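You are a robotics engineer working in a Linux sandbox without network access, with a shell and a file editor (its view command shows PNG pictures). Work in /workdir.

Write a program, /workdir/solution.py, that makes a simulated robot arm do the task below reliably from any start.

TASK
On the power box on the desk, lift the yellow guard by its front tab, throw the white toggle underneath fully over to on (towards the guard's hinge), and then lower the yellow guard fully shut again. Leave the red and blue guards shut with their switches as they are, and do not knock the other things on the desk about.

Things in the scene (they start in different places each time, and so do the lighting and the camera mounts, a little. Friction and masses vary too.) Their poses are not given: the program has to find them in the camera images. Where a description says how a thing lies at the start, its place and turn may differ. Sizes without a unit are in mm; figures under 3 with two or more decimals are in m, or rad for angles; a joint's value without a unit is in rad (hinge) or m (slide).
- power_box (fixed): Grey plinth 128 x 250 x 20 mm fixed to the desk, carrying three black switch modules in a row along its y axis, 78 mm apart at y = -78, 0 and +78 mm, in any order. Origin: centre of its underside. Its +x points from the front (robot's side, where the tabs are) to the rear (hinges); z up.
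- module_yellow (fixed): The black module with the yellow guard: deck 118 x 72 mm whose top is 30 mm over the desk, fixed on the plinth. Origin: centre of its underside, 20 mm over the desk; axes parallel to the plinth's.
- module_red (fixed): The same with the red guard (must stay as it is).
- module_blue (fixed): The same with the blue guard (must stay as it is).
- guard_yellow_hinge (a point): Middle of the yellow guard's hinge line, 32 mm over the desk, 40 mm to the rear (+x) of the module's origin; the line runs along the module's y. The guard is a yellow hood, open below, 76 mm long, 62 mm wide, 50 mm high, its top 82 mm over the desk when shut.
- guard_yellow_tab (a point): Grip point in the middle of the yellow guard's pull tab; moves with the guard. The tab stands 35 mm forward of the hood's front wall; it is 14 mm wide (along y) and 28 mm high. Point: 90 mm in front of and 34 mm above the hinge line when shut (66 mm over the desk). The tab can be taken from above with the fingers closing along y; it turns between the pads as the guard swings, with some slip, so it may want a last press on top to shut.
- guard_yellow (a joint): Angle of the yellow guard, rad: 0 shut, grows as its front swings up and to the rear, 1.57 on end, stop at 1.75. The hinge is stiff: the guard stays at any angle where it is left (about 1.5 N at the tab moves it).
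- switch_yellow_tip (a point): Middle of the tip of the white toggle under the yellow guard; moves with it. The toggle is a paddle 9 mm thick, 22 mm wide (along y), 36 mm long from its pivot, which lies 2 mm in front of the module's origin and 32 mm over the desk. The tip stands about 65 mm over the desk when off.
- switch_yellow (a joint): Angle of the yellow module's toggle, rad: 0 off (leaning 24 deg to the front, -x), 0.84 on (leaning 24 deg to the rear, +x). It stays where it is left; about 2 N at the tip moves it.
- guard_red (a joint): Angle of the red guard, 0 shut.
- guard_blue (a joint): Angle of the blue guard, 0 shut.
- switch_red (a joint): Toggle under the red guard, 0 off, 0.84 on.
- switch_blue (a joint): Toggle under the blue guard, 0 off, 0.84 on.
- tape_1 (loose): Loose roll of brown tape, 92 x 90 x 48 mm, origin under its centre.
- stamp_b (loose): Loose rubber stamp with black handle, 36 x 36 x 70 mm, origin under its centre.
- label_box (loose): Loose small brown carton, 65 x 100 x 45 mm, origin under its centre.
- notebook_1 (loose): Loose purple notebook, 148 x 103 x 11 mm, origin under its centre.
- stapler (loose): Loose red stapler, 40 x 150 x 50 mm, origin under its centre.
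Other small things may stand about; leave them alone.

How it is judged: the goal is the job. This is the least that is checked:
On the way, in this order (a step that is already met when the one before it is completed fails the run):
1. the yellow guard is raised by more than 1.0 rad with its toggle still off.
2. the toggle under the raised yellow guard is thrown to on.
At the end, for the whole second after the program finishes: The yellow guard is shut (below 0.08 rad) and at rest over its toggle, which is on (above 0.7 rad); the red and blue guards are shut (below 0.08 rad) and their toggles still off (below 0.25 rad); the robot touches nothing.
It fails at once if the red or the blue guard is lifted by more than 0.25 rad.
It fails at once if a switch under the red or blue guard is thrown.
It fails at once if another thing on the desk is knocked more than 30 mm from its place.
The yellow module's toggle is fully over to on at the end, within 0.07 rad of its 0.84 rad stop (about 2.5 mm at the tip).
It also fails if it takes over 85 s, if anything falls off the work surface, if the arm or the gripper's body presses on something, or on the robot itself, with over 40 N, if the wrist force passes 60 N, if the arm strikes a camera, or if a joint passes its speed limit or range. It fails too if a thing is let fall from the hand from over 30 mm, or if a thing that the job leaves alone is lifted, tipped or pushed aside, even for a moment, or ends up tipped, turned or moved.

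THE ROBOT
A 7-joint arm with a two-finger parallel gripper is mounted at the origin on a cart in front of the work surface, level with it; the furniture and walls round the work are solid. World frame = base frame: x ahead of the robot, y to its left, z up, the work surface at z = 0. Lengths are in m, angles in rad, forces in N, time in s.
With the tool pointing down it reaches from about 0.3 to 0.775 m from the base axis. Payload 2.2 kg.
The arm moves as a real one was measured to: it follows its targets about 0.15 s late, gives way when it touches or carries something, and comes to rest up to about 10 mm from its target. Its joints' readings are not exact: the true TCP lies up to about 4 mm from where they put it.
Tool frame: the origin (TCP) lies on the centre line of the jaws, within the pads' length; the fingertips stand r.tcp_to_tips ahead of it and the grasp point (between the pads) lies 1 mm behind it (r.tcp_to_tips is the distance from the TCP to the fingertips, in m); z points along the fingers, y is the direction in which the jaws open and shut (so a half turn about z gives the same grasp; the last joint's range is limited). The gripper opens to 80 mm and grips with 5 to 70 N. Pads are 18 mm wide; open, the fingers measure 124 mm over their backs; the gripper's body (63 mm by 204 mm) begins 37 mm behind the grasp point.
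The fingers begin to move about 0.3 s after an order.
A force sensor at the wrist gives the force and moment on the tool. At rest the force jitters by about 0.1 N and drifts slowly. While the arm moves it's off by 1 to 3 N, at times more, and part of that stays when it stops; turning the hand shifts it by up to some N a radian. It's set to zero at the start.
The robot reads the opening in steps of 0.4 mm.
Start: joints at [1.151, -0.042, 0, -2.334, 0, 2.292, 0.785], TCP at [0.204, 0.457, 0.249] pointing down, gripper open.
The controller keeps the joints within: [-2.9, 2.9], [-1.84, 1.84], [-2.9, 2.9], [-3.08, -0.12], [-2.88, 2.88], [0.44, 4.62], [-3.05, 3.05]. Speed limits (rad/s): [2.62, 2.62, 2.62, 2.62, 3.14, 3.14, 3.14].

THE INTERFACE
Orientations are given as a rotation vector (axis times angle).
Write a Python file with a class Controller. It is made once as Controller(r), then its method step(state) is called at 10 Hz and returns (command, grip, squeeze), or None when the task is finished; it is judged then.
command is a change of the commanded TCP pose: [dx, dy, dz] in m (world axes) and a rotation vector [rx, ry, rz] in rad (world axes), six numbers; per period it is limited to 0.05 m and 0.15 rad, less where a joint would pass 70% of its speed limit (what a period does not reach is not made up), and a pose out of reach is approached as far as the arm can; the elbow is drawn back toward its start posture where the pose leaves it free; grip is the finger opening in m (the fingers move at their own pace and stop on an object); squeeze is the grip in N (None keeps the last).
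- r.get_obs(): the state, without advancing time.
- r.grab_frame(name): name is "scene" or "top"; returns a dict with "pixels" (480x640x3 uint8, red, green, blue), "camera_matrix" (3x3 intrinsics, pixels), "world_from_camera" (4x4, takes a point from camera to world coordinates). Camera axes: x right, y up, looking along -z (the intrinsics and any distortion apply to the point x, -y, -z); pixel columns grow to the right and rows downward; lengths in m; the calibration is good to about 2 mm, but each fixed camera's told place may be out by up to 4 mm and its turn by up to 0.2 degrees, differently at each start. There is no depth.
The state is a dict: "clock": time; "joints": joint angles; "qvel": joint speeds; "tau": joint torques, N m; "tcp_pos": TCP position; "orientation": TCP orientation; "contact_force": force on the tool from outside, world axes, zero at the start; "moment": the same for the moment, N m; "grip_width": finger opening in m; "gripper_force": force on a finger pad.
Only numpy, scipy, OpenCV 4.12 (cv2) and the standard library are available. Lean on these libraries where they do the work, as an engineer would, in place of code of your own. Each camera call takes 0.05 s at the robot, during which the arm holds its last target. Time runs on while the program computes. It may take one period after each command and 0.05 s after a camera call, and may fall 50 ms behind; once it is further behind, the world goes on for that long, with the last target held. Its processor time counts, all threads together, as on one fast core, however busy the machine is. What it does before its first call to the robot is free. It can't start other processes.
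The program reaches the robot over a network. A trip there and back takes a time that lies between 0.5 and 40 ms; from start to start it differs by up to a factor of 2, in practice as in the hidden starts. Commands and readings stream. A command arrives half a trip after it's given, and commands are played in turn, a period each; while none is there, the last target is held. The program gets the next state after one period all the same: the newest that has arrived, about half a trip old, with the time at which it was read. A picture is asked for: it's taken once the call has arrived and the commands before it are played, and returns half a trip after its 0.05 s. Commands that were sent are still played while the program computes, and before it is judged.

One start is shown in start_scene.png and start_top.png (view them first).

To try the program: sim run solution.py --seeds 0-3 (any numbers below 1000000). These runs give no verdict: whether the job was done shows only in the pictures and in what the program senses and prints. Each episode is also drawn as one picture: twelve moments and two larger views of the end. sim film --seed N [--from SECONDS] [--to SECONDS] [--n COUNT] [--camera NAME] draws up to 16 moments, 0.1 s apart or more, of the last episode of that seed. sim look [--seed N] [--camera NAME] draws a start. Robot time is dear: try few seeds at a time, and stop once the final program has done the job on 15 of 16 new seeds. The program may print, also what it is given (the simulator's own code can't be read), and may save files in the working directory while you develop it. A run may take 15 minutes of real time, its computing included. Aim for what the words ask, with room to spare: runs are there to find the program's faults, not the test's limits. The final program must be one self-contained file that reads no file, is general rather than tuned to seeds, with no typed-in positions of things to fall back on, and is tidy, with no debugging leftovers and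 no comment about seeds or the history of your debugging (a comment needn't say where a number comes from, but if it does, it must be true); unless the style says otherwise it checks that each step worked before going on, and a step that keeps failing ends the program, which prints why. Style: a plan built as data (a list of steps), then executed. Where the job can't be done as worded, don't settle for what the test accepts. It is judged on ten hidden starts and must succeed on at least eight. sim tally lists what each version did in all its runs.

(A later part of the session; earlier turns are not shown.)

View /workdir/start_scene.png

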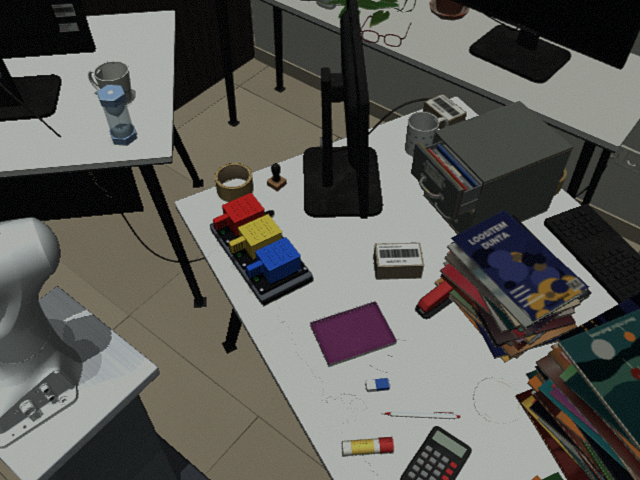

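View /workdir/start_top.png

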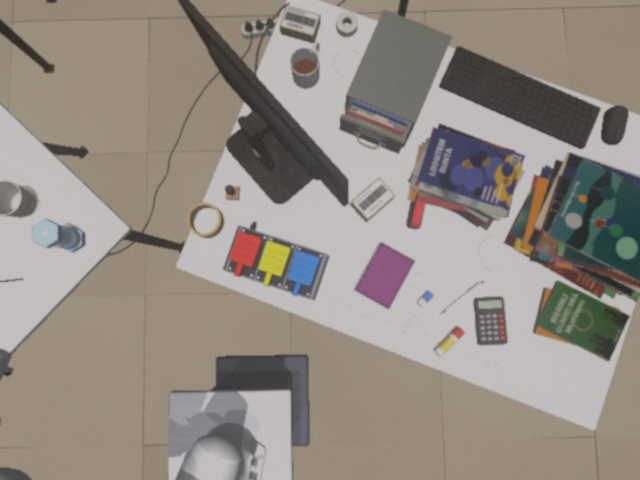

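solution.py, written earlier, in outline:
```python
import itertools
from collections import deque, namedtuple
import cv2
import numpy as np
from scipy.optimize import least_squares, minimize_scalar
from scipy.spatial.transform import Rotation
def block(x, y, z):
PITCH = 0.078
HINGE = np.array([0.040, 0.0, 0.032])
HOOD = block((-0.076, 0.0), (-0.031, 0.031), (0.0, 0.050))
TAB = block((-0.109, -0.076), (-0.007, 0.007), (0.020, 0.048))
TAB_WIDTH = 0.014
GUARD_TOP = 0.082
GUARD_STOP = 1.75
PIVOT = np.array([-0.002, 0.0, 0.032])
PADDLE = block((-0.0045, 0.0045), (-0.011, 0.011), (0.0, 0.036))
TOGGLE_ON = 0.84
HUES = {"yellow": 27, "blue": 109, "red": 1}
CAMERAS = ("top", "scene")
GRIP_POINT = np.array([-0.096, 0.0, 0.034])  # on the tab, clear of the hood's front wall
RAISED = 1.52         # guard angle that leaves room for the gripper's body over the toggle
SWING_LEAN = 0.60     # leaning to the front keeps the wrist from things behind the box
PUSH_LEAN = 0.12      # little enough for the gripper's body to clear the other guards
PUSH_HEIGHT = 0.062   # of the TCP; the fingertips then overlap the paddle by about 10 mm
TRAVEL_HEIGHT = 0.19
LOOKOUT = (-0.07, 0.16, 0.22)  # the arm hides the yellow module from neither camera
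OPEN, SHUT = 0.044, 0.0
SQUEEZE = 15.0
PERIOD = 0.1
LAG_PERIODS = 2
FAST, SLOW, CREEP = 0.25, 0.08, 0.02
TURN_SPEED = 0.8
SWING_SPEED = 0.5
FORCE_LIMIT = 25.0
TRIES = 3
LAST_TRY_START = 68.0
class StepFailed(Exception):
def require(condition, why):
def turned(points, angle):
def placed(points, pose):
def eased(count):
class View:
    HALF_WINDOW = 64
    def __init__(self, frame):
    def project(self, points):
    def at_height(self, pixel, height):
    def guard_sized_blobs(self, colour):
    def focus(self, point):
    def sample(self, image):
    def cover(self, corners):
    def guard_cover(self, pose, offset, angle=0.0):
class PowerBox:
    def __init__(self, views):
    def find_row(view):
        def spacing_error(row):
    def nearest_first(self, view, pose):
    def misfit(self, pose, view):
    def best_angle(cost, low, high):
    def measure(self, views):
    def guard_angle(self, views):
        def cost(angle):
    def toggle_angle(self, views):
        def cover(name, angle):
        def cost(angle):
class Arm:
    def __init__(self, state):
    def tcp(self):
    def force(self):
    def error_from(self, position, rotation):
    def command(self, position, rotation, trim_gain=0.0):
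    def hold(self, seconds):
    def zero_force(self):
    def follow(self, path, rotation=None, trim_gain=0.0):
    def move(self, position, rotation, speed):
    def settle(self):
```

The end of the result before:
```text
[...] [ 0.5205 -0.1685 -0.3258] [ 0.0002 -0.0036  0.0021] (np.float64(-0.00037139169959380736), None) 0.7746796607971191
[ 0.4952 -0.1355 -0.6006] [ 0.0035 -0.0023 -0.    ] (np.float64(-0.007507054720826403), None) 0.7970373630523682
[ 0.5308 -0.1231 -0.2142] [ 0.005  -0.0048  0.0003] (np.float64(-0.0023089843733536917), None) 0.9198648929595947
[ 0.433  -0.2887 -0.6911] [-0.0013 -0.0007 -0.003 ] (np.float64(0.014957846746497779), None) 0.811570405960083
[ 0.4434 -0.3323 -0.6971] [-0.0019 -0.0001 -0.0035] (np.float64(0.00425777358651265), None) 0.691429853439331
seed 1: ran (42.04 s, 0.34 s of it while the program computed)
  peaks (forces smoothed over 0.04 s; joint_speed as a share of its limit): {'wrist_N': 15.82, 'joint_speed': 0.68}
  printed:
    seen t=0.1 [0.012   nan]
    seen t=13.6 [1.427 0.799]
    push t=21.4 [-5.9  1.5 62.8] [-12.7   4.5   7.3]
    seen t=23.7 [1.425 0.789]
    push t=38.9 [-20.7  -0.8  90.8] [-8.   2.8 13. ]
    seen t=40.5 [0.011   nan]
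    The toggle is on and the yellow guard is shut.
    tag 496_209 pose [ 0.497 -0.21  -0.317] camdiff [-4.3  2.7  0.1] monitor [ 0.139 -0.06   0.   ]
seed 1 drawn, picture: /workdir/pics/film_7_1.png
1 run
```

View /workdir/pics/film_7_1.png

```bash
cd /workdir; cat > show.py <<'E'
import pickle,sys,numpy as np,cv2
from solution import *
np.set_printoptions(suppress=True,linewidth=200)
L=pickle.load(open(f'data/run_{sys.argv[1]}.pkl','rb'));x,y,w=L['pose'];R=Rotation.from_euler('z',-w)
if len(sys.argv)>2:
  for s in L['s'][::int(sys.argv[2])]:
    print('%.1f'%s['clock'],(R.apply(s['want']-(x,y,0))*1000).round(0),'tcp',(R.apply(s['tcp_pos']-(x,y,0))*1000).round(1),'rot',(R.apply(s['err'][3:])*1000).round(0),'trim',(R.apply(s['trim'][:3])*1000).round(0),'F',R.apply(s['contact_force']).round(1),'w %.0f'%(s['grip_width']*1000))
q=np.array([s['joints'] for s in L['s']]);print(q.min(0).round(2),q.max(0).round(2))
t=[]
for n,f in L['views']:
    v=View(f);u=v.project(placed((0.02,0,.08),L['poses'][n]))[0].astype(int)
    t.append(cv2.resize(f['pixels'][u[1]-50:u[1]+50,u[0]-50:u[0]+50,::-1],None,fx=4.8,fy=4.8,interpolation=cv2.INTER_CUBIC))
cv2.imwrite('v.png',np.vstack([np.hstack(t[::2]),np.hstack(t[1::2])]))
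E
python3 show.py 496_209 2
```

View /workdir/v.png

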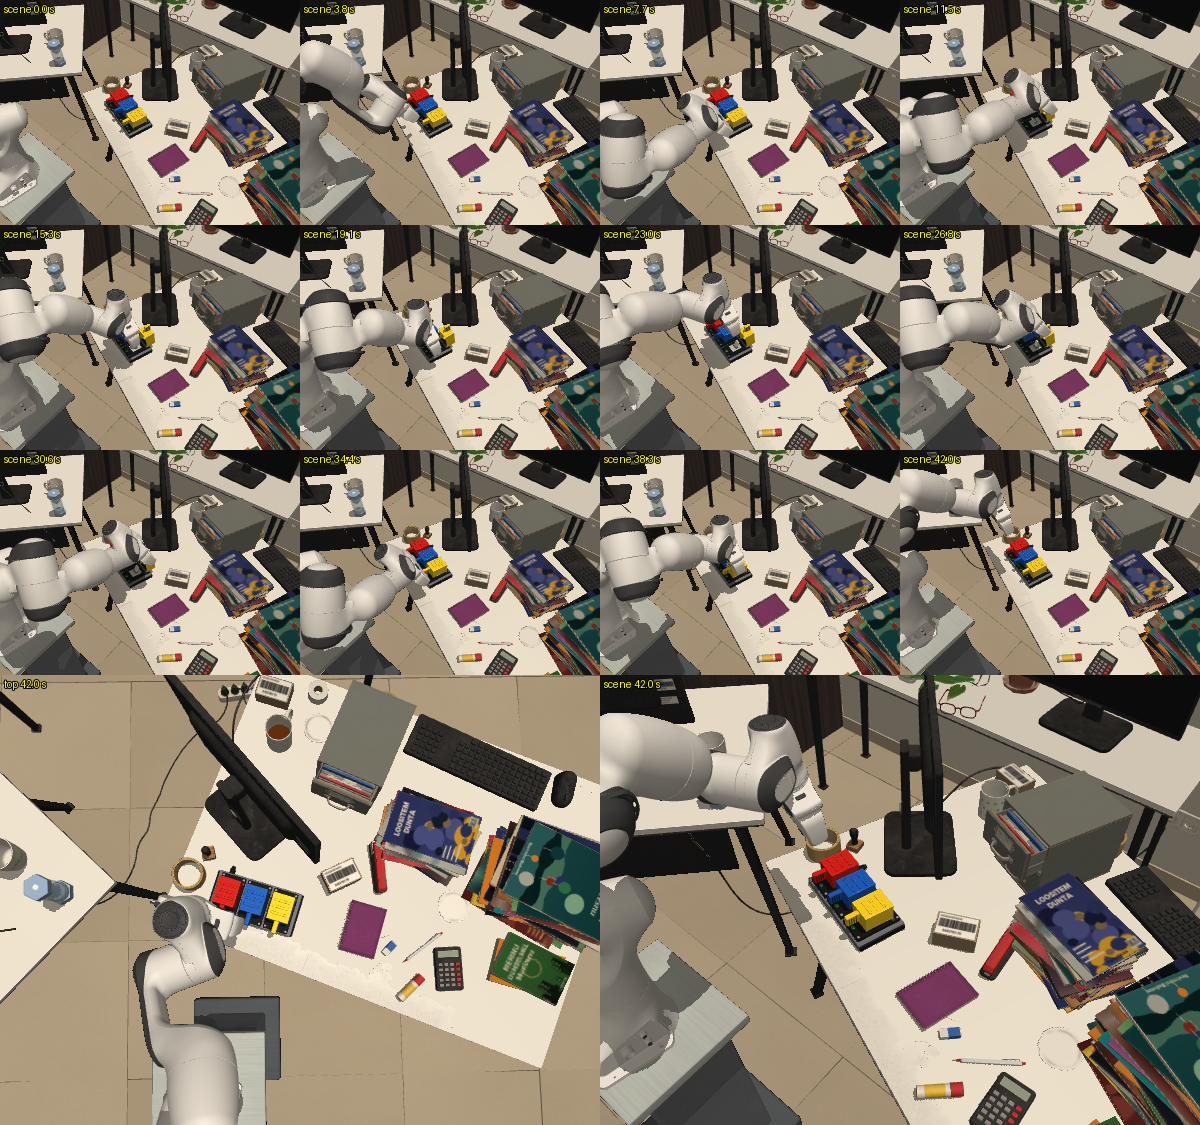

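```text
0.0 [-486.  540.  248.] tcp [-486.2  540.5  248.3] rot [0. 0. 0.] trim [0. 0. 0.] F [0. 0. 0.] w 81
0.6 [-485.  539.  248.] tcp [-486.2  540.5  248.3] rot [ 1. -2. -5.] trim [0. 0. 0.] F [-0.1  0.2  0.3] w 60
0.8 [-474.  524.  247.] tcp [-486.1  540.2  248.1] rot [ 14. -15. -43.] trim [0. 0. 0.] F [-0.7  0.5 -0.2] w 45
1.0 [-454.  496.  244.] tcp [-479.4  533.   243. ] rot [ 49. -43. -98.] trim [0. 0. 0.] F [ 0.3  1.  -0.8] w 44
1.2 [-424.  456.  239.] tcp [-459.3  511.1  238.6] rot [  81.  -68. -144.] trim [0. 0. 0.] F [-1.5 -0.7 -1.8] w 44
1.4 [-387.  405.  234.] tcp [-430.2  474.3  234.7] rot [ 101.  -85. -182.] trim [0. 0. 0.] F [0.5 0.6 0.8] w 44
1.6 [-345.  348.  228.] tcp [-393.6  425.7  229.2] rot [ 114. -100. -210.] trim [0. 0. 0.] F [-1.5  0.   0.2] w 44
1.8 [-300.  286.  221.] tcp [-351.9  368.5  222.9] rot [ 120. -114. -226.] trim [0. 0. 0.] F [-2.2 -1.  -0.1] w 44
2.0 [-254.  223.  214.] tcp [-307.8  305.7  216.9] rot [ 115. -122. -231.] trim [0. 0. 0.] F [-0.8 -0.3 -0.6] w 44
2.2 [-210.  163.  208.] tcp [-263.4  240.7  212.7] rot [ 117. -112. -229.] trim [0. 0. 0.] F [ 0.3  0.8 -1.3] w 44
2.4 [-171.  109.  202.] tcp [-224.1  182.7  210.9] rot [ 105.  -95. -218.] trim [0. 0. 0.] F [-1.5 -0.5  0.8] w 44
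2.6 [-137.   63.  197.] tcp [-190.1  126.9  212.1] rot [  80.  -66. -186.] trim [0. 0. 0.] F [-2.4  0.4 -2.1] w 44
2.8 [-112.   29.  193.] tcp [-155.4   74.7  213.5] rot [  81.  -29. -138.] trim [0. 0. 0.] F [-2.4 -3.1  3.2] w 44
3.0 [-96.   7. 191.] tcp [-139.1   56.8  202.5] rot [  86.  -32. -156.] trim [0. 0. 0.] F [-3.7 -0.9 -0.7] w 44
3.2 [-91.   0. 190.] tcp [-124.7   41.4  196.6] rot [  55.  -26. -106.] trim [0. 0. 0.] F [-1.4 -1.1 -0.8] w 44
3.4 [-88.   0. 169.] tcp [-112.8   31.7  195.6] rot [ 29. -17. -72.] trim [0. 0. 0.] F [-2.9 -0.7 -0.3] w 44
3.6 [-83.   0. 126.] tcp [-112.1   28.8  185. ] rot [ 25. -32. -69.] trim [0. 0. 0.] F [-3.1 -1.  -1.1] w 44
3.8 [-81.   0. 104.] tcp [-104.    22.2  167.3] rot [ 70. -21. -57.] trim [0. 0. 0.] F [-1.  -0.3 -0.4] w 44
4.0 [-81.   0. 104.] tcp [-100.7   21.   139.6] rot [ 85. -17. -38.] trim [0. 0. 0.] F [-3.3 -0.7 -3.2] w 44
4.2 [-81.   0. 104.] tcp [-102.8   28.6  125.2] rot [ 49. -23. -53.] trim [ 11. -13. -12.] F [-2.7  0.3 -0.3] w 44
4.4 [-81.   0. 104.] tcp [-96.5  20.7 118.2] rot [ 34. -20. -36.] trim [ 20. -25. -19.] F [-1.4 -0.1  1.1] w 44
4.6 [-81.   0. 104.] tcp [-87.3   5.8 109.7] rot [ 15. -12. -13.] trim [ 24. -30. -23.] F [-1.8 -0.7  0.1] w 44
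4.8 [-81.   0. 104.] tcp [-81.8   1.3 103.1] rot [-9. -5. -3.] trim [ 25. -31. -23.] F [-1.9 -1.  -0.8] w 44
5.0 [-81.   0. 104.] tcp [-79.3   1.9 100.4] rot [-24.  -1.  -2.] trim [ 24. -32. -22.] F [-2.9 -1.  -0.7] w 44
5.2 [-81.   0. 104.] tcp [-78.6   1.2  99.3] rot [-25.   1.  -3.] trim [ 23. -32. -19.] F [-2.5 -0.8 -0.8] w 44
5.4 [-81.   0. 104.] tcp [-76.8   0.3 101.8] rot [-16.   7.  -5.] trim [ 21. -33. -18.] F [-2.4 -0.8 -0.6] w 44
5.6 [-79.  -0. 102.] tcp [-77.8   0.3 103.9] rot [-5. 10. -5.] trim [ 20. -33. -17.] F [-1.8 -0.3 -0.4] w 44
5.8 [-68.   0.  86.] tcp [-79.2  -0.6 104.1] rot [ 3.  9. -3.] trim [ 20. -33. -18.] F [-3.1 -0.1 -0.9] w 44
6.0 [-57.   0.  70.] tcp [-77.8  -4.4  99.1] rot [16.  3. 10.] trim [ 21. -32. -20.] F [-3.7 -0.7 -0.7] w 44
6.2 [-56.   0.  67.] tcp [-67.4  -6.1  83.2] rot [18. -0. 13.] trim [ 22. -31. -21.] F [-1.7 -0.  -1.2] w 44
6.4 [-56.   0.  67.] tcp [-58.4  -0.7  70.1] rot [ 4. -3.  7.] trim [ 23. -31. -22.] F [-2.5  0.1 -1.5] w 44
6.6 [-56.   0.  67.] tcp [-56.6   0.8  68.2] rot [-5. -2.  4.] trim [ 24. -32. -23.] F [-2.4 -0.5 -0.5] w 44
6.8 [-56.   0.  67.] tcp [-55.9   0.1  68.2] rot [-2. -0.  2.] trim [ 24. -32. -23.] F [-2.6 -0.3 -0.4] w 44
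7.0 [-56.   0.  67.] tcp [-55.8  -0.3  68. ] rot [-0.  0.  0.] trim [ 24. -32. -23.] F [-2.9 -0.2 -0.5] w 44
7.2 [-56.   0.  67.] tcp [-55.7  -0.1  67.9] rot [-0.  0. -0.] trim [ 24. -32. -23.] F [-2.5 -0.2 -1. ] w 44
7.4 [-56.   0.  67.] tcp [-55.6  -0.   67.7] rot [ 0.  0. -1.] trim [ 24. -32. -23.] F [-2.7 -0.6 -0.4] w 44
7.6 [-56.   0.  67.] tcp [-55.6   0.1  67.6] rot [ 0.  0. -1.] trim [ 24. -32. -23.] F [-2.5 -0.5 -0.6] w 29
7.8 [-56.   0.  67.] tcp [-54.9  -5.   66.8] rot [10. -1.  6.] trim [ 24. -32. -23.] F [-4.8 -5.7  4.8] w 14
8.0 [-55.   0.  69.] tcp [-54.9  -5.   66.8] rot [10. -0.  5.] trim [ 24. -31. -23.] F [-6.  -4.4  3.9] w 14
8.2 [-53.   0.  73.] tcp [-54.9  -5.   66.8] rot [10. -0.  5.] trim [ 24. -30. -23.] F [-6.3 -4.1  3.6] w 14
8.4 [-50.   0.  80.] tcp [-54.8  -4.9  67. ] rot [11.  0.  4.] trim [ 24. -29. -22.] F [-9.1 -5.5  0.9] w 14
8.6 [-45.   0.  88.] tcp [-54.1  -4.7  68.5] rot [11.  0.  3.] trim [ 24. -28. -20.] F [-12.6  -7.8  -0.8] w 14
8.8 [-37.  -0.  98.] tcp [-49.8  -4.6  77.2] rot [7. 1. 3.] trim [ 25. -27. -17.] F [-11.6  -8.8   0.4] w 14
9.0 [-28.   0. 108.] tcp [-41.   -4.6  90.4] rot [5. 6. 5.] trim [ 26. -26. -15.] F [-10.1  -8.4  -0.2] w 14
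9.2 [-16.   0. 117.] tcp [-29.1  -4.5 103.7] rot [ 3. 11.  6.] trim [ 27. -25. -14.] F [-5.7 -6.8 -1.9] w 14
9.4 [ -2.   0. 125.] tcp [-17.3  -4.4 113.3] rot [2. 7. 7.] trim [ 27. -24. -14.] F [-5.  -7.8 -3.2] w 14
9.6 [ 12.   0. 130.] tcp [ -3.9  -4.4 121.3] rot [5. 3. 7.] trim [ 27. -23. -13.] F [-4.2 -6.7 -3.7] w 14
9.8 [ 27.  -0. 133.] tcp [ 10.2  -4.2 127.3] rot [ 6. -1.  7.] trim [ 28. -22. -12.] F [-2.9 -8.3 -7.7] w 14
10.0 [ 40.   0. 134.] tcp [ 23.5  -4.1 130.7] rot [ 7. -5.  6.] trim [ 28. -22. -12.] F [-4.6 -8.6 -8.6] w 14
10.2 [ 51.   0. 133.] tcp [ 36.   -4.  132.4] rot [11. -8.  6.] trim [ 29. -21. -12.] F [-5.2 -9.1 -7.7] w 14
10.4 [ 60.  -0. 132.] tcp [ 47.3  -4.  132.5] rot [ 15. -10.   7.] trim [ 30. -20. -11.] F [-5.1 -9.  -7.8] w 14
10.6 [ 66.  -0. 131.] tcp [ 56.5  -3.9 131.8] rot [ 20. -11.   8.] trim [ 30. -19. -11.] F [-6.2 -9.8 -8.8] w 14
10.8 [ 69.   0. 130.] tcp [ 63.2  -3.9 130.7] rot [ 25. -12.  10.] trim [ 31. -18. -11.] F [-7.4 -9.1 -8.2] w 14
11.0 [ 69.   0. 130.] tcp [ 67.4  -3.9 129.8] rot [ 28. -12.  11.] trim [ 31. -18. -11.] F [-7.  -9.1 -6.7] w 14
11.2 [ 69.   0. 130.] tcp [ 69.   -3.9 129.4] rot [ 27. -11.  11.] trim [ 31. -18. -11.] F [-7.  -9.5 -7.5] w 14
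11.4 [ 69.   0. 130.] tcp [ 69.1  -3.9 129.4] rot [ 26. -11.  10.] trim [ 31. -18. -11.] F [-7.3 -9.6 -6.7] w 14
11.6 [ 69.   0. 130.] tcp [ 69.1  -3.9 129.3] rot [ 25. -10.  10.] trim [ 31. -18. -11.] F [-7.1 -9.7 -7. ] w 14
11.8 [ 69.   0. 130.] tcp [ 72.4   3.1 133. ] rot [12.  1. -4.] trim [ 31. -18. -11.] F [-3.  -3.  -2.3] w 29
12.0 [ 69.   0. 130.] tcp [ 75.8  10.1 136.7] rot [  5.  11. -16.] trim [ 31. -18. -11.] F [-2.3 -0.6 -0.4] w 43
12.2 [ 60.   0. 150.] tcp [ 76.5  10.4 137.5] rot [  3.  13. -17.] trim [ 31. -18. -11.] F [-2.4 -0.4 -0.6] w 44
12.4 [ 46.   0. 184.] tcp [ 77.4  10.8 142.7] rot [-10.  12. -11.] trim [ 31. -18. -11.] F [-2.2 -4.1 -6.2] w 44
12.6 [ 40.   6. 191.] tcp [ 74.2  15.  179.3] rot [-45.  48. -17.] trim [ 31. -18. -11.] F [-1.4  0.1  1.3] w 44
12.8 [  9.  49. 199.] tcp [ 60.5  17.9 198.5] rot [-41. 168. -16.] trim [ 31. -18. -11.] F [-3.2 -2.4  1. ] w 44
13.0 [-35. 111. 211.] tcp [ 39.3  54.5 204. ] rot [-88. 276. -28.] trim [ 31. -18. -11.] F [-1.8 -0.3  0.6] w 44
13.2 [-66. 154. 219.] tcp [ -1.6 116.9 219.6] rot [-110.  244.  -30.] trim [ 31. -18. -11.] F [-3.7  0.5  1.1] w 44
13.4 [-70. 160. 220.] tcp [-43.6 166.5 228. ] rot [-96. 104. -31.] trim [ 31. -18. -11.] F [-2.8  1.5 -0. ] w 44
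13.6 [-70. 160. 220.] tcp [-56.9 179.  228.2] rot [-83.  41. -26.] trim [ 31. -18. -11.] F [-2.4 -0.6 -0. ] w 44
13.9 [-65. 130. 214.] tcp [-59.7 175.7 226.2] rot [-71.  16. -24.] trim [ 31. -18. -11.] F [-1.8 -0.4 -0.2] w 44
14.1 [-55.  62. 202.] tcp [-56.3 159.1 224.3] rot [-61.   8. -22.] trim [ 31. -18. -11.] F [-1.3  2.   0.4] w 39
14.3 [-46.   8. 191.] tcp [-44.5  92.4 212.4] rot [-42.   5. -10.] trim [ 31. -18. -11.] F [-2.1 -0.8  1.5] w 19
14.5 [-45.  -0. 184.] tcp [-38.3  25.3 199.3] rot [-51.   7.  -7.] trim [ 31. -18. -11.] F [-3.4 -1.7 -1.7] w 2
14.7 [-45.  -0. 148.] tcp [-36.3  10.5 194.9] rot [-71.  10. -17.] trim [ 31. -18. -11.] F [-2.  -1.1  0.8] w 0
14.9 [-45.  -0. 111.] tcp [-39.6  15.3 169.8] rot [-86.  -2. -20.] trim [ 31. -18. -11.] F [-1.2 -0.5  2.3] w 0
15.1 [-45.  -0. 105.] tcp [-43.   15.3 128. ] rot [-91. -13. -32.] trim [ 31. -18. -11.] F [-1.7 -1.  -0.6] w 0
15.3 [-45.  -0. 105.] tcp [-40.5  15.6 112.2] rot [-82.  -8. -37.] trim [ 30. -22. -13.] F [-2.4 -0.2 -1.2] w 0
15.5 [-45.  -0. 105.] tcp [-37.5  14.3 112.6] rot [-75.  -2. -34.] trim [ 26. -30. -17.] F [-1.7 -0.8  0.5] w 0
15.7 [-45.  -0. 105.] tcp [-39.8   6.3 107.1] rot [-48.  -4. -18.] trim [ 24. -34. -19.] F [-2.5 -0.3 -1.1] w 0
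15.9 [-45.  -0. 105.] tcp [-40.9   1.6 104.5] rot [-18.  -1.  -4.] trim [ 21. -35. -19.] F [-2.3 -0.7 -0.2] w 0
16.1 [-45.  -0. 105.] tcp [-42.3  -0.1 104.9] rot [3. 4. 3.] trim [ 20. -35. -19.] F [-2.2 -1.  -0.4] w 0
16.3 [-45.  -0. 105.] tcp [-43.4  -0.7 104.9] rot [13.  6.  4.] trim [ 19. -35. -19.] F [-2.2 -0.5 -0.3] w 0
16.5 [-45.  -0. 105.] tcp [-43.8  -0.6 104.7] rot [15.  7.  3.] trim [ 18. -34. -18.] F [-2.2 -0.8  0.1] w 0
16.7 [-45.  -0. 105.] tcp [-44.2  -1.  104.6] rot [15.  6.  3.] trim [ 18. -34. -18.] F [-2.1 -0.4  0.1] w 0
16.9 [-45.  -0.  94.] tcp [-44.9  -1.4 105.5] rot [13.  7.  5.] trim [ 18. -34. -18.] F [-2.  -0.5  0. ] w 0
17.1 [-45.  -0.  73.] tcp [-47.2  -2.2 103.7] rot [18.  6.  0.] trim [ 18. -33. -20.] F [-2.  -0.4  0.2] w 0
17.3 [-45.  -0.  62.] tcp [-54.2  -6.3  87.9] rot [32. -5. -1.] trim [ 20. -32. -23.] F [-1.7 -1.1 -0.5] w 0
17.5 [-45.  -0.  62.] tcp [-55.   -4.   68.4] rot [ 27. -13.  -3.] trim [ 20. -32. -23.] F [-1.7 -0.1 -1.1] w 0
17.7 [-45.  -0.  62.] tcp [-50.9  -1.4  62.8] rot [13. -7. -3.] trim [ 23. -31. -23.] F [-2.6 -0.4 -0. ] w 0
17.9 [-45.  -0.  62.] tcp [-48.   -1.8  62.6] rot [11. -1. -2.] trim [ 25. -30. -24.] F [-1.7 -0.1  0.6] w 0
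18.1 [-45.  -0.  62.] tcp [-45.8  -1.5  61.9] rot [ 7.  3. -1.] trim [ 25. -30. -24.] F [-1.8 -0.3 -0.1] w 0
18.3 [-45.  -0.  62.] tcp [-44.3   0.2  60.9] rot [-1.  6. -1.] trim [ 25. -30. -24.] F [-2.1 -0.2  0.3] w 0
18.5 [-45.  -0.  62.] tcp [-43.2   1.5  60.5] rot [-5.  8. -2.] trim [ 25. -30. -24.] F [-2.4 -0.6  0.1] w 0
18.7 [-41.  -0.  62.] tcp [-42.6   2.2  60.4] rot [-6. 10. -3.] trim [ 25. -30. -24.] F [-2.1 -0.5  0.1] w 0
18.9 [-37.   0.  62.] tcp [-40.    2.2  61.1] rot [-7. 14. -2.] trim [ 25. -30. -24.] F [-2.2 -0.6  0.3] w 0
19.1 [-33.   0.  62.] tcp [-36.2   1.9  61.6] rot [-8. 15.  0.] trim [ 25. -30. -24.] F [-2.  -0.6 -0.2] w 0
19.3 [-29.  -0.  62.] tcp [-32.5   1.6  61.7] rot [-11.  16.   4.] trim [ 25. -30. -24.] F [-1.9 -0.3 -0.5] w 0
19.5 [-25.  -0.  62.] tcp [-29.7   1.5  61.7] rot [-12.  15.   7.] trim [ 25. -30. -24.] F [-5.1 -1.2  1.7] w 0
19.7 [-21.   0.  62.] tcp [-27.1   1.5  62.8] rot [-11.  16.   8.] trim [ 25. -30. -24.] F [-5.5 -0.7  1.8] w 0
19.9 [-17.  -0.  62.] tcp [-23.2   1.4  63.3] rot [-13.  18.  11.] trim [ 25. -30. -24.] F [-4.  -0.   1.5] w 0
20.1 [-13.   0.  62.] tcp [-19.2   1.3  63.1] rot [-14.  18.  14.] trim [ 25. -30. -24.] F [-5.5 -0.3  2.2] w 0
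20.3 [-9. -0. 62.] tcp [-15.    1.3  63.6] rot [-13.  20.  15.] trim [ 25. -30. -24.] F [-5.  -0.1  1.9] w 0
20.5 [-5.  0. 62.] tcp [-10.8   1.4  63.6] rot [-12.  20.  17.] trim [ 25. -30. -24.] F [-4.  -0.3  0.7] w 0
20.7 [-1.  0. 62.] tcp [-7.   1.4 63.2] rot [-12.  20.  19.] trim [ 25. -30. -24.] F [-4.3 -0.6  0.8] w 0
20.9 [ 3. -0. 62.] tcp [-6.4  1.4 62.9] rot [-9. 17. 19.] trim [ 25. -30. -24.] F [-10.3  -0.6   4.8] w 0
21.1 [ 5. -0. 62.] tcp [-6.   1.5 62.8] rot [-3. 13. 18.] trim [ 25. -30. -24.] F [-14.3  -0.2   6.6] w 0
21.3 [ 5. -0. 62.] tcp [-5.8  1.5 62.8] rot [ 2. 10. 16.] trim [ 25. -30. -24.] F [-15.8   0.    7.6] w 0
21.5 [-4. -0. 62.] tcp [-5.9  1.5 62.8] rot [ 3.  9. 16.] trim [ 28. -30. -24.] F [-15.9   0.3   7.5] w 0
21.7 [-18.  -0.  62.] tcp [-6.   1.5 62.7] rot [ 3.  9. 16.] trim [ 29. -30. -24.] F [-13.5  -0.4   8.6] w 0
21.9 [-21.   0.  66.] tcp [-7.1  1.4 62.5] rot [ 2.  7. 16.] trim [ 28. -30. -24.] F [-4.1 -0.3  6.2] w 0
22.1 [-26.   0.  94.] tcp [-11.4   1.2  60.6] rot [-0.  1. 16.] trim [ 28. -30. -24.] F [-2.2 -0.3 -0.9] w 0
22.3 [-35.   0. 137.] tcp [-8.3  4.5 75.1] rot [-18.  21.  11.] trim [ 28. -30. -24.] F [-1.5 -0.1 -0.5] w 0
22.5 [-42.   0. 175.] tcp [ -7.7   5.7 116.7] rot [-44.  41.  12.] trim [ 28. -30. -24.] F [-1.4 -2.   0.5] w 0
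22.7 [-45.   0. 190.] tcp [-16.5   4.6 161.5] rot [-40.  43.  12.] trim [ 28. -30. -24.] F [-0.8 -1.7  2. ] w 0
22.9 [-50.  30. 196.] tcp [-26.8   4.1 183.8] rot [-30.  35.  10.] trim [ 28. -30. -24.] F [-2.4 -0.4  0.7] w 0
23.1 [-60.  98. 208.] tcp [-35.3  20.9 187.8] rot [-40.  20.  -3.] trim [ 28. -30. -24.] F [-1.9 -1.4 -2.4] w 0
23.3 [-69. 152. 219.] tcp [-47.1  84.9 201.9] rot [-65.  11. -29.] trim [ 28. -30. -24.] F [-3.4 -0.2  1.1] w 0
23.5 [-70. 160. 220.] tcp [-60.8 150.1 214.7] rot [-54.   1. -34.] trim [ 28. -30. -24.] F [-1.9  0.6 -0.7] w 0
23.7 [-70. 160. 220.] tcp [-64.2 165.8 215.8] rot [-21.  -1. -17.] trim [ 28. -30. -24.] F [-2.2 -0.  -0.5] w 0
24.0 [-56. 137. 216.] tcp [-61.7 161.9 214.8] rot [-15. -71.   6.] trim [ 28. -30. -24.] F [-2.5  0.3 -0.1] w 0
24.2 [-23.  80. 205.] tcp [-53.7 151.  214.9] rot [ -25. -208.    5.] trim [ 28. -30. -24.] F [-2.9  0.7  2.1] w 6
24.4 [ 11.  23. 194.] tcp [-31.6 101.  202. ] rot [ -35. -272.   17.] trim [ 28. -30. -24.] F [-1.7 -1.  -1.3] w 25
24.6 [ 24.   0. 190.] tcp [-10.1  59.9 193.2] rot [ -15. -223.   12.] trim [ 28. -30. -24.] F [-2.4 -0.3 -1. ] w 43
24.8 [ 28.  -0. 183.] tcp [  7.7  31.3 193. ] rot [  21. -121.   13.] trim [ 28. -30. -24.] F [-1.4 -0.9 -0.7] w 44
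25.0 [ 33.  -0. 171.] tcp [ 11.1  31.3 189.5] rot [ 31. -99.   8.] trim [ 28. -30. -24.] F [-1.6 -0.6 -0.3] w 44
25.2 [ 34.   0. 169.] tcp [ 14.2  33.8 182.1] rot [ 26. -89.   1.] trim [ 28. -30. -24.] F [-2.6 -0.7  0.1] w 44
25.4 [ 34.   0. 169.] tcp [ 18.6  33.9 172. ] rot [ 20. -93.  -1.] trim [ 32. -39. -25.] F [-2.1 -0.6 -0.8] w 44
25.6 [ 34.   0. 169.] tcp [ 22.1  31.7 170.8] rot [ 21. -84.  -3.] trim [ 39. -55. -26.] F [-2.3  1.  -0.3] w 44
25.8 [ 34.   0. 169.] tcp [ 27.1  11.6 170.9] rot [ 30. -46.   4.] trim [ 43. -64. -27.] F [-3.2 -0.4 -0.6] w 44
26.0 [ 34.   0. 169.] tcp [ 31.2   0.3 167.9] rot [ 17. -16.   1.] trim [ 45. -65. -26.] F [-2.8 -0.6 -0.3] w 44
26.2 [ 34.   0. 169.] tcp [ 35.5  -0.7 166.4] rot [ 1. -0. -4.] trim [ 45. -65. -25.] F [-1.9 -0.  -0.9] w 44
26.4 [ 34.   0. 169.] tcp [ 38.1   0.5 167.4] rot [-12.   8.   1.] trim [ 43. -65. -24.] F [-2.9 -0.7 -1. ] w 44
26.6 [ 34.   0. 169.] tcp [ 39.9   0.2 169.8] rot [-17.  12.  12.] trim [ 41. -65. -24.] F [-2.7 -0.3 -1.1] w 44
26.8 [ 34.   0. 169.] tcp [ 39.1  -0.1 170.3] rot [-14.  10.  15.] trim [ 38. -65. -25.] F [-2.5 -0.6 -0.3] w 44
27.0 [ 41.  -0. 160.] tcp [ 36.4  -0.2 169.5] rot [-7.  4. 10.] trim [ 38. -65. -25.] F [-2.7 -0.2 -0.2] w 44
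27.2 [ 53.  -0. 141.] tcp [ 35.2  -1.2 165.2] rot [ 3. -2.  7.] trim [ 38. -65. -26.] F [-2.4 -0.3 -0.3] w 44
27.4 [ 60.  -0. 132.] tcp [ 40.9  -3.8 154.6] rot [14. -3.  4.] trim [ 40. -64. -28.] F [-2.7 -0.3  0.3] w 44
27.6 [ 60.  -0. 132.] tcp [ 52.5  -2.2 138. ] rot [ 5. -4.  1.] trim [ 40. -64. -28.] F [-2.   0.3 -0.2] w 44
27.8 [ 60.  -0. 132.] tcp [ 57.7   0.8 130.4] rot [-13.  -3.  -1.] trim [ 42. -64. -28.] F [-3.1 -0.9 -0.5] w 44
28.0 [ 60.  -0. 132.] tcp [ 59.4   0.  129.6] rot [-12.  -2.  -2.] trim [ 42. -64. -27.] F [-2.3 -0.5 -0.6] w 44
28.2 [ 60.  -0. 132.] tcp [ 60.6   0.5 131.1] rot [-2. -0. -1.] trim [ 42. -65. -26.] F [-2.5 -0.  -0.3] w 44
28.4 [ 60.  -0. 132.] tcp [ 61.3   0.8 131.7] rot [5. 0. 0.] trim [ 41. -65. -26.] F [-2.2 -0.5 -0.7] w 44
28.6 [ 60.  -0. 132.] tcp [ 61.4   0.9 131.2] rot [ 7. -1.  0.] trim [ 40. -65. -26.] F [-2.3 -0.6 -0.4] w 44
28.8 [ 60.  -0. 132.] tcp [ 61.4   0.2 131.3] rot [ 5. -0.  0.] trim [ 40. -66. -25.] F [-2.2 -0.4 -0.5] w 44
29.0 [ 60.  -0. 132.] tcp [ 61.5  -0.6 131.7] rot [1. 1. 0.] trim [ 39. -65. -25.] F [-2.4 -0.1 -0.4] w 44
29.2 [ 60.  -0. 132.] tcp [ 61.7  -0.6 131.9] rot [-2.  2. -0.] trim [ 38. -65. -25.] F [-2.5 -0.2 -0.7] w 44
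29.4 [ 60.  -0. 132.] tcp [ 61.4  -0.2 131.8] rot [-3.  2. -0.] trim [ 38. -65. -25.] F [-2.7 -0.1 -0.6] w 44
29.6 [ 60.  -0. 132.] tcp [ 61.3  -0.2 131.9] rot [-3.  2. -0.] trim [ 38. -65. -25.] F [-2.4 -0.4 -0.4] w 44
29.8 [ 60.  -0. 132.] tcp [ 61.3  -0.2 131.9] rot [-3.  2. -0.] trim [ 38. -65. -25.] F [-2.7 -0.4 -0.5] w 44
30.0 [ 60.  -0. 132.] tcp [ 61.3  -0.2 131.9] rot [-3.  2. -0.] trim [ 38. -65. -25.] F [-2.5 -0.2 -0.3] w 29
30.2 [ 60.  -0. 132.] tcp [ 61.3  -4.5 131.9] rot [6. 1. 4.] trim [ 38. -65. -25.] F [-1.7 -3.4 -2.7] w 14
30.4 [ 58.  -0. 132.] tcp [ 61.3  -4.5 131.9] rot [6. 2. 3.] trim [ 38. -64. -25.] F [-2.4 -3.1 -0.3] w 14
30.6 [ 53.  -0. 133.] tcp [ 61.2  -4.5 131.9] rot [7. 2. 3.] trim [ 37. -63. -25.] F [-0.8 -3.2 -0.9] w 14
30.8 [ 44.  -0. 134.] tcp [ 59.4  -4.4 132.2] rot [ 7.  3. -0.] trim [ 36. -62. -25.] F [ 0.6 -5.  -0.5] w 14
31.0 [ 33.   0. 134.] tcp [ 53.2  -4.4 133.2] rot [ 6.  5. -6.] trim [ 35. -62. -25.] F [ 1.  -5.2 -0.3] w 14
31.2 [ 20.   0. 132.] tcp [ 42.9  -4.4 133.9] rot [  3.   5. -12.] trim [ 33. -61. -25.] F [ 0.5 -5.   1.5] w 14
31.4 [  5.   0. 128.] tcp [ 29.7  -4.4 133.3] rot [ -1.   8. -13.] trim [ 31. -60. -25.] F [ 0.4 -7.2  4.1] w 14
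31.6 [ -9.   0. 121.] tcp [ 14.1  -4.4 130.3] rot [ -5.  10. -14.] trim [ 29. -59. -26.] F [-0.  -8.2  3.6] w 14
31.8 [-22.   0. 113.] tcp [ -3.6  -4.4 123.9] rot [ -5.   7. -12.] trim [ 28. -58. -26.] F [-2.  -9.1  4.1] w 14
32.0 [-33.   0. 103.] tcp [-20.5  -4.4 114.2] rot [ 5. -1. -4.] trim [ 27. -57. -27.] F [ 0.8 -9.4 -2. ] w 14
32.2 [-42.  -0.  92.] tcp [-33.3  -4.5 103.7] rot [12. -5.  2.] trim [ 27. -56. -27.] F [ 3.1 -8.5 -3.3] w 14
32.4 [-48.  -0.  83.] tcp [-42.3  -4.6  94.1] rot [20. -5.  4.] trim [ 27. -55. -27.] F [ 5.6 -6.5 -4.5] w 14
32.6 [-52.   0.  75.] tcp [-48.8  -4.6  85.2] rot [23. -3.  5.] trim [ 27. -54. -28.] F [ 4.7 -8.2 -2.6] w 14
32.8 [-54.   0.  71.] tcp [-53.5  -4.6  77.3] rot [20. -1.  5.] trim [ 27. -54. -28.] F [ 3.6 -8.2 -0.8] w 14
33.0 [-55.  -0.  69.] tcp [-56.4  -4.6  71.6] rot [16.  0.  4.] trim [ 28. -53. -28.] F [ 1.2 -9.2  0.4] w 14
33.2 [-55.  -0.  69.] tcp [-57.6  -4.5  68.8] rot [13.  1.  3.] trim [ 28. -53. -28.] F [  0.9 -10.4   0.4] w 14
33.4 [-55.  -0.  69.] tcp [-57.7  -4.5  68.5] rot [12.  1.  4.] trim [ 28. -53. -28.] F [  0.8 -10.6   0.8] w 14
33.6 [-55.  -0.  69.] tcp [-57.7  -4.5  68.4] rot [12.  1.  4.] trim [ 28. -53. -28.] F [  0.8 -10.4   0.6] w 14
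33.8 [-55.  -0.  69.] tcp [-59.2  -2.1  67.9] rot [ 8. -1.  1.] trim [ 28. -53. -28.] F [ 2.5 -5.2 -2.8] w 20
34.0 [-55.  -0.  69.] tcp [-64.2   7.   66.2] rot [-8. -7. -9.] trim [ 28. -53. -28.] F [-2.4 -1.  -1. ] w 39
34.2 [-56.  -0.  71.] tcp [-65.3   9.7  65.7] rot [-14.  -8. -12.] trim [ 29. -54. -28.] F [-2.8 -1.  -0.1] w 44
34.4 [-61.  -0.  86.] tcp [-65.2   9.8  65.9] rot [-14.  -8. -12.] trim [ 31. -56. -27.] F [-3.3 -1.2 -1.3] w 44
34.6 [-69.   0. 107.] tcp [-62.6   9.8  73.2] rot [-17.   5. -10.] trim [ 31. -58. -25.] F [-2.8 -2.2 -2.3] w 44
34.8 [-74.  -0. 122.] tcp [-62.7   9.7  94.8] rot [-32.  22.   7.] trim [ 30. -59. -22.] F [-2.8 -1.3 -1.5] w 44
35.0 [-75.  -0. 124.] tcp [-69.9   8.7 117.5] rot [-34.  24.  10.] trim [ 30. -60. -21.] F [-3.1 -1.9  0. ] w 44
35.2 [-64.  -0. 124.] tcp [-76.9   5.2 124.8] rot [-18. 104.  13.] trim [ 30. -60. -21.] F [-3.2 -1.  -0.6] w 44
35.4 [-40.   0. 125.] tcp [-78.1   3.6 124.2] rot [-24. 252.  21.] trim [ 30. -60. -21.] F [-3.3  1.6 -0.6] w 39
35.6 [-21.   0. 125.] tcp [-59.2   2.7 129.6] rot [-55. 269.  24.] trim [ 30. -60. -21.] F [-2.5 -1.7  1.2] w 19
35.8 [-18.   0. 123.] tcp [-33.2   2.6 134.2] rot [-50. 128.  20.] trim [ 31. -61. -22.] F [-0.5 -0.4  0.8] w 2
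36.0 [-18.   0. 112.] tcp [-24.7   8.  130.9] rot [-50.  44.   9.] trim [ 33. -62. -24.] F [-2.5 -0.6  0.1] w 0
36.2 [-18.   0. 105.] tcp [-27.1   4.5 117.4] rot [-46.  14.   7.] trim [ 34. -63. -25.] F [-2.  -1.  -1.4] w 0
36.4 [-18.   0. 105.] tcp [-27.1   3.3 105.5] rot [-38.  -7.   6.] trim [ 34. -63. -25.] F [-1.5 -1.2 -0.4] w 0
36.6 [-18.   0. 105.] tcp [-24.6   3.6 103.4] rot [-30.  -9.   3.] trim [ 38. -65. -25.] F [-2.8 -0.6 -0. ] w 0
36.8 [-18.   0. 105.] tcp [-22.7   1.3 104.2] rot [-16.  -9.   4.] trim [ 40. -66. -24.] F [-2.7 -0.9 -0.5] w 0
37.0 [-18.   0. 105.] tcp [-19.7   0.1 104.9] rot [-2. -5.  2.] trim [ 42. -66. -24.] F [-2.3 -0.7  0.6] w 0
37.2 [-18.   0. 105.] tcp [-17.9  -0.3 105.2] rot [ 6. -2. -0.] trim [ 42. -66. -24.] F [-1.9 -0.3 -0. ] w 0
37.4 [-18.   0. 105.] tcp [-17.5  -0.7 105.2] rot [ 8. -1.  1.] trim [ 42. -66. -24.] F [-2.1 -0.1  0.3] w 0
37.6 [-18.   0. 101.] tcp [-17.3  -0.9 105.1] rot [ 8. -1.  1.] trim [ 42. -66. -24.] F [-2.  -0.1  0.1] w 0
37.8 [-18.   0.  97.] tcp [-17.8  -1.  102.7] rot [ 9. -3.  1.] trim [ 42. -66. -24.] F [-2.1 -0.2  0.4] w 0
38.0 [-18.   0.  93.] tcp [-18.6  -0.7  98.4] rot [ 6. -6.  1.] trim [ 42. -66. -24.] F [-4.4 -0.9  2.6] w 0
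38.2 [-18.   0.  89.] tcp [-19.5  -0.7  95.6] rot [  7. -10.  -0.] trim [ 42. -66. -24.] F [-5.5 -0.4  3.7] w 0
38.4 [-18.   0.  85.] tcp [-20.6  -0.8  91.8] rot [  7. -14.  -0.] trim [ 42. -66. -24.] F [-4.7 -0.2  3.1] w 0
38.6 [-18.   0.  83.] tcp [-20.7  -0.8  90.8] rot [  9. -15.  -2.] trim [ 42. -66. -24.] F [-9.  -0.3 10.2] w 0
38.8 [-18.   0.  83.] tcp [-20.7  -0.8  90.7] rot [ 13. -15.  -3.] trim [ 42. -66. -24.] F [-10.4  -0.5  13.1] w 0
39.0 [-23.   0. 103.] tcp [-20.6  -0.8  90.8] rot [ 14. -15.  -4.] trim [ 42. -66. -24.] F [-10.7   0.   12.9] w 0
39.2 [-33.   0. 148.] tcp [-19.   -0.3  93.5] rot [13. -8. -4.] trim [ 42. -66. -24.] F [-3.5  0.1 -1.6] w 0
39.4 [-42.   0. 185.] tcp [-11.3   3.3 131.6] rot [-14.  25.   2.] trim [ 42. -66. -24.] F [-2.8  0.8 -1.2] w 0
39.6 [-44.   8. 191.] tcp [-20.3   0.6 179.1] rot [-10.  37.   4.] trim [ 42. -66. -24.] F [-1.1 -0.4  2.3] w 0
39.8 [-53.  62. 202.] tcp [-33.5   3.4 192.2] rot [-1. 24.  1.] trim [ 42. -66. -24.] F [-2.4 -1.4  0.7] w 0
40.0 [-65. 130. 214.] tcp [-44.1  45.1 199.6] rot [-24.  11. -26.] trim [ 42. -66. -24.] F [-2.8 -3.3 -2.4] w 0
40.2 [-70. 160. 220.] tcp [-58.2 118.3 216.1] rot [-37.   6. -41.] trim [ 42. -66. -24.] F [-3.9  2.4 -0.5] w 0
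40.4 [-70. 160. 220.] tcp [-69.2 160.5 222.7] rot [ -7.  -3. -37.] trim [ 42. -66. -24.] F [-1.8  1.4  1.2] w 0
[-0.1  -1.02 -2.29 -3.05 -2.31  2.29  0.79] [ 1.8  -0.04  0.   -2.16  0.    3.21  2.52]
```

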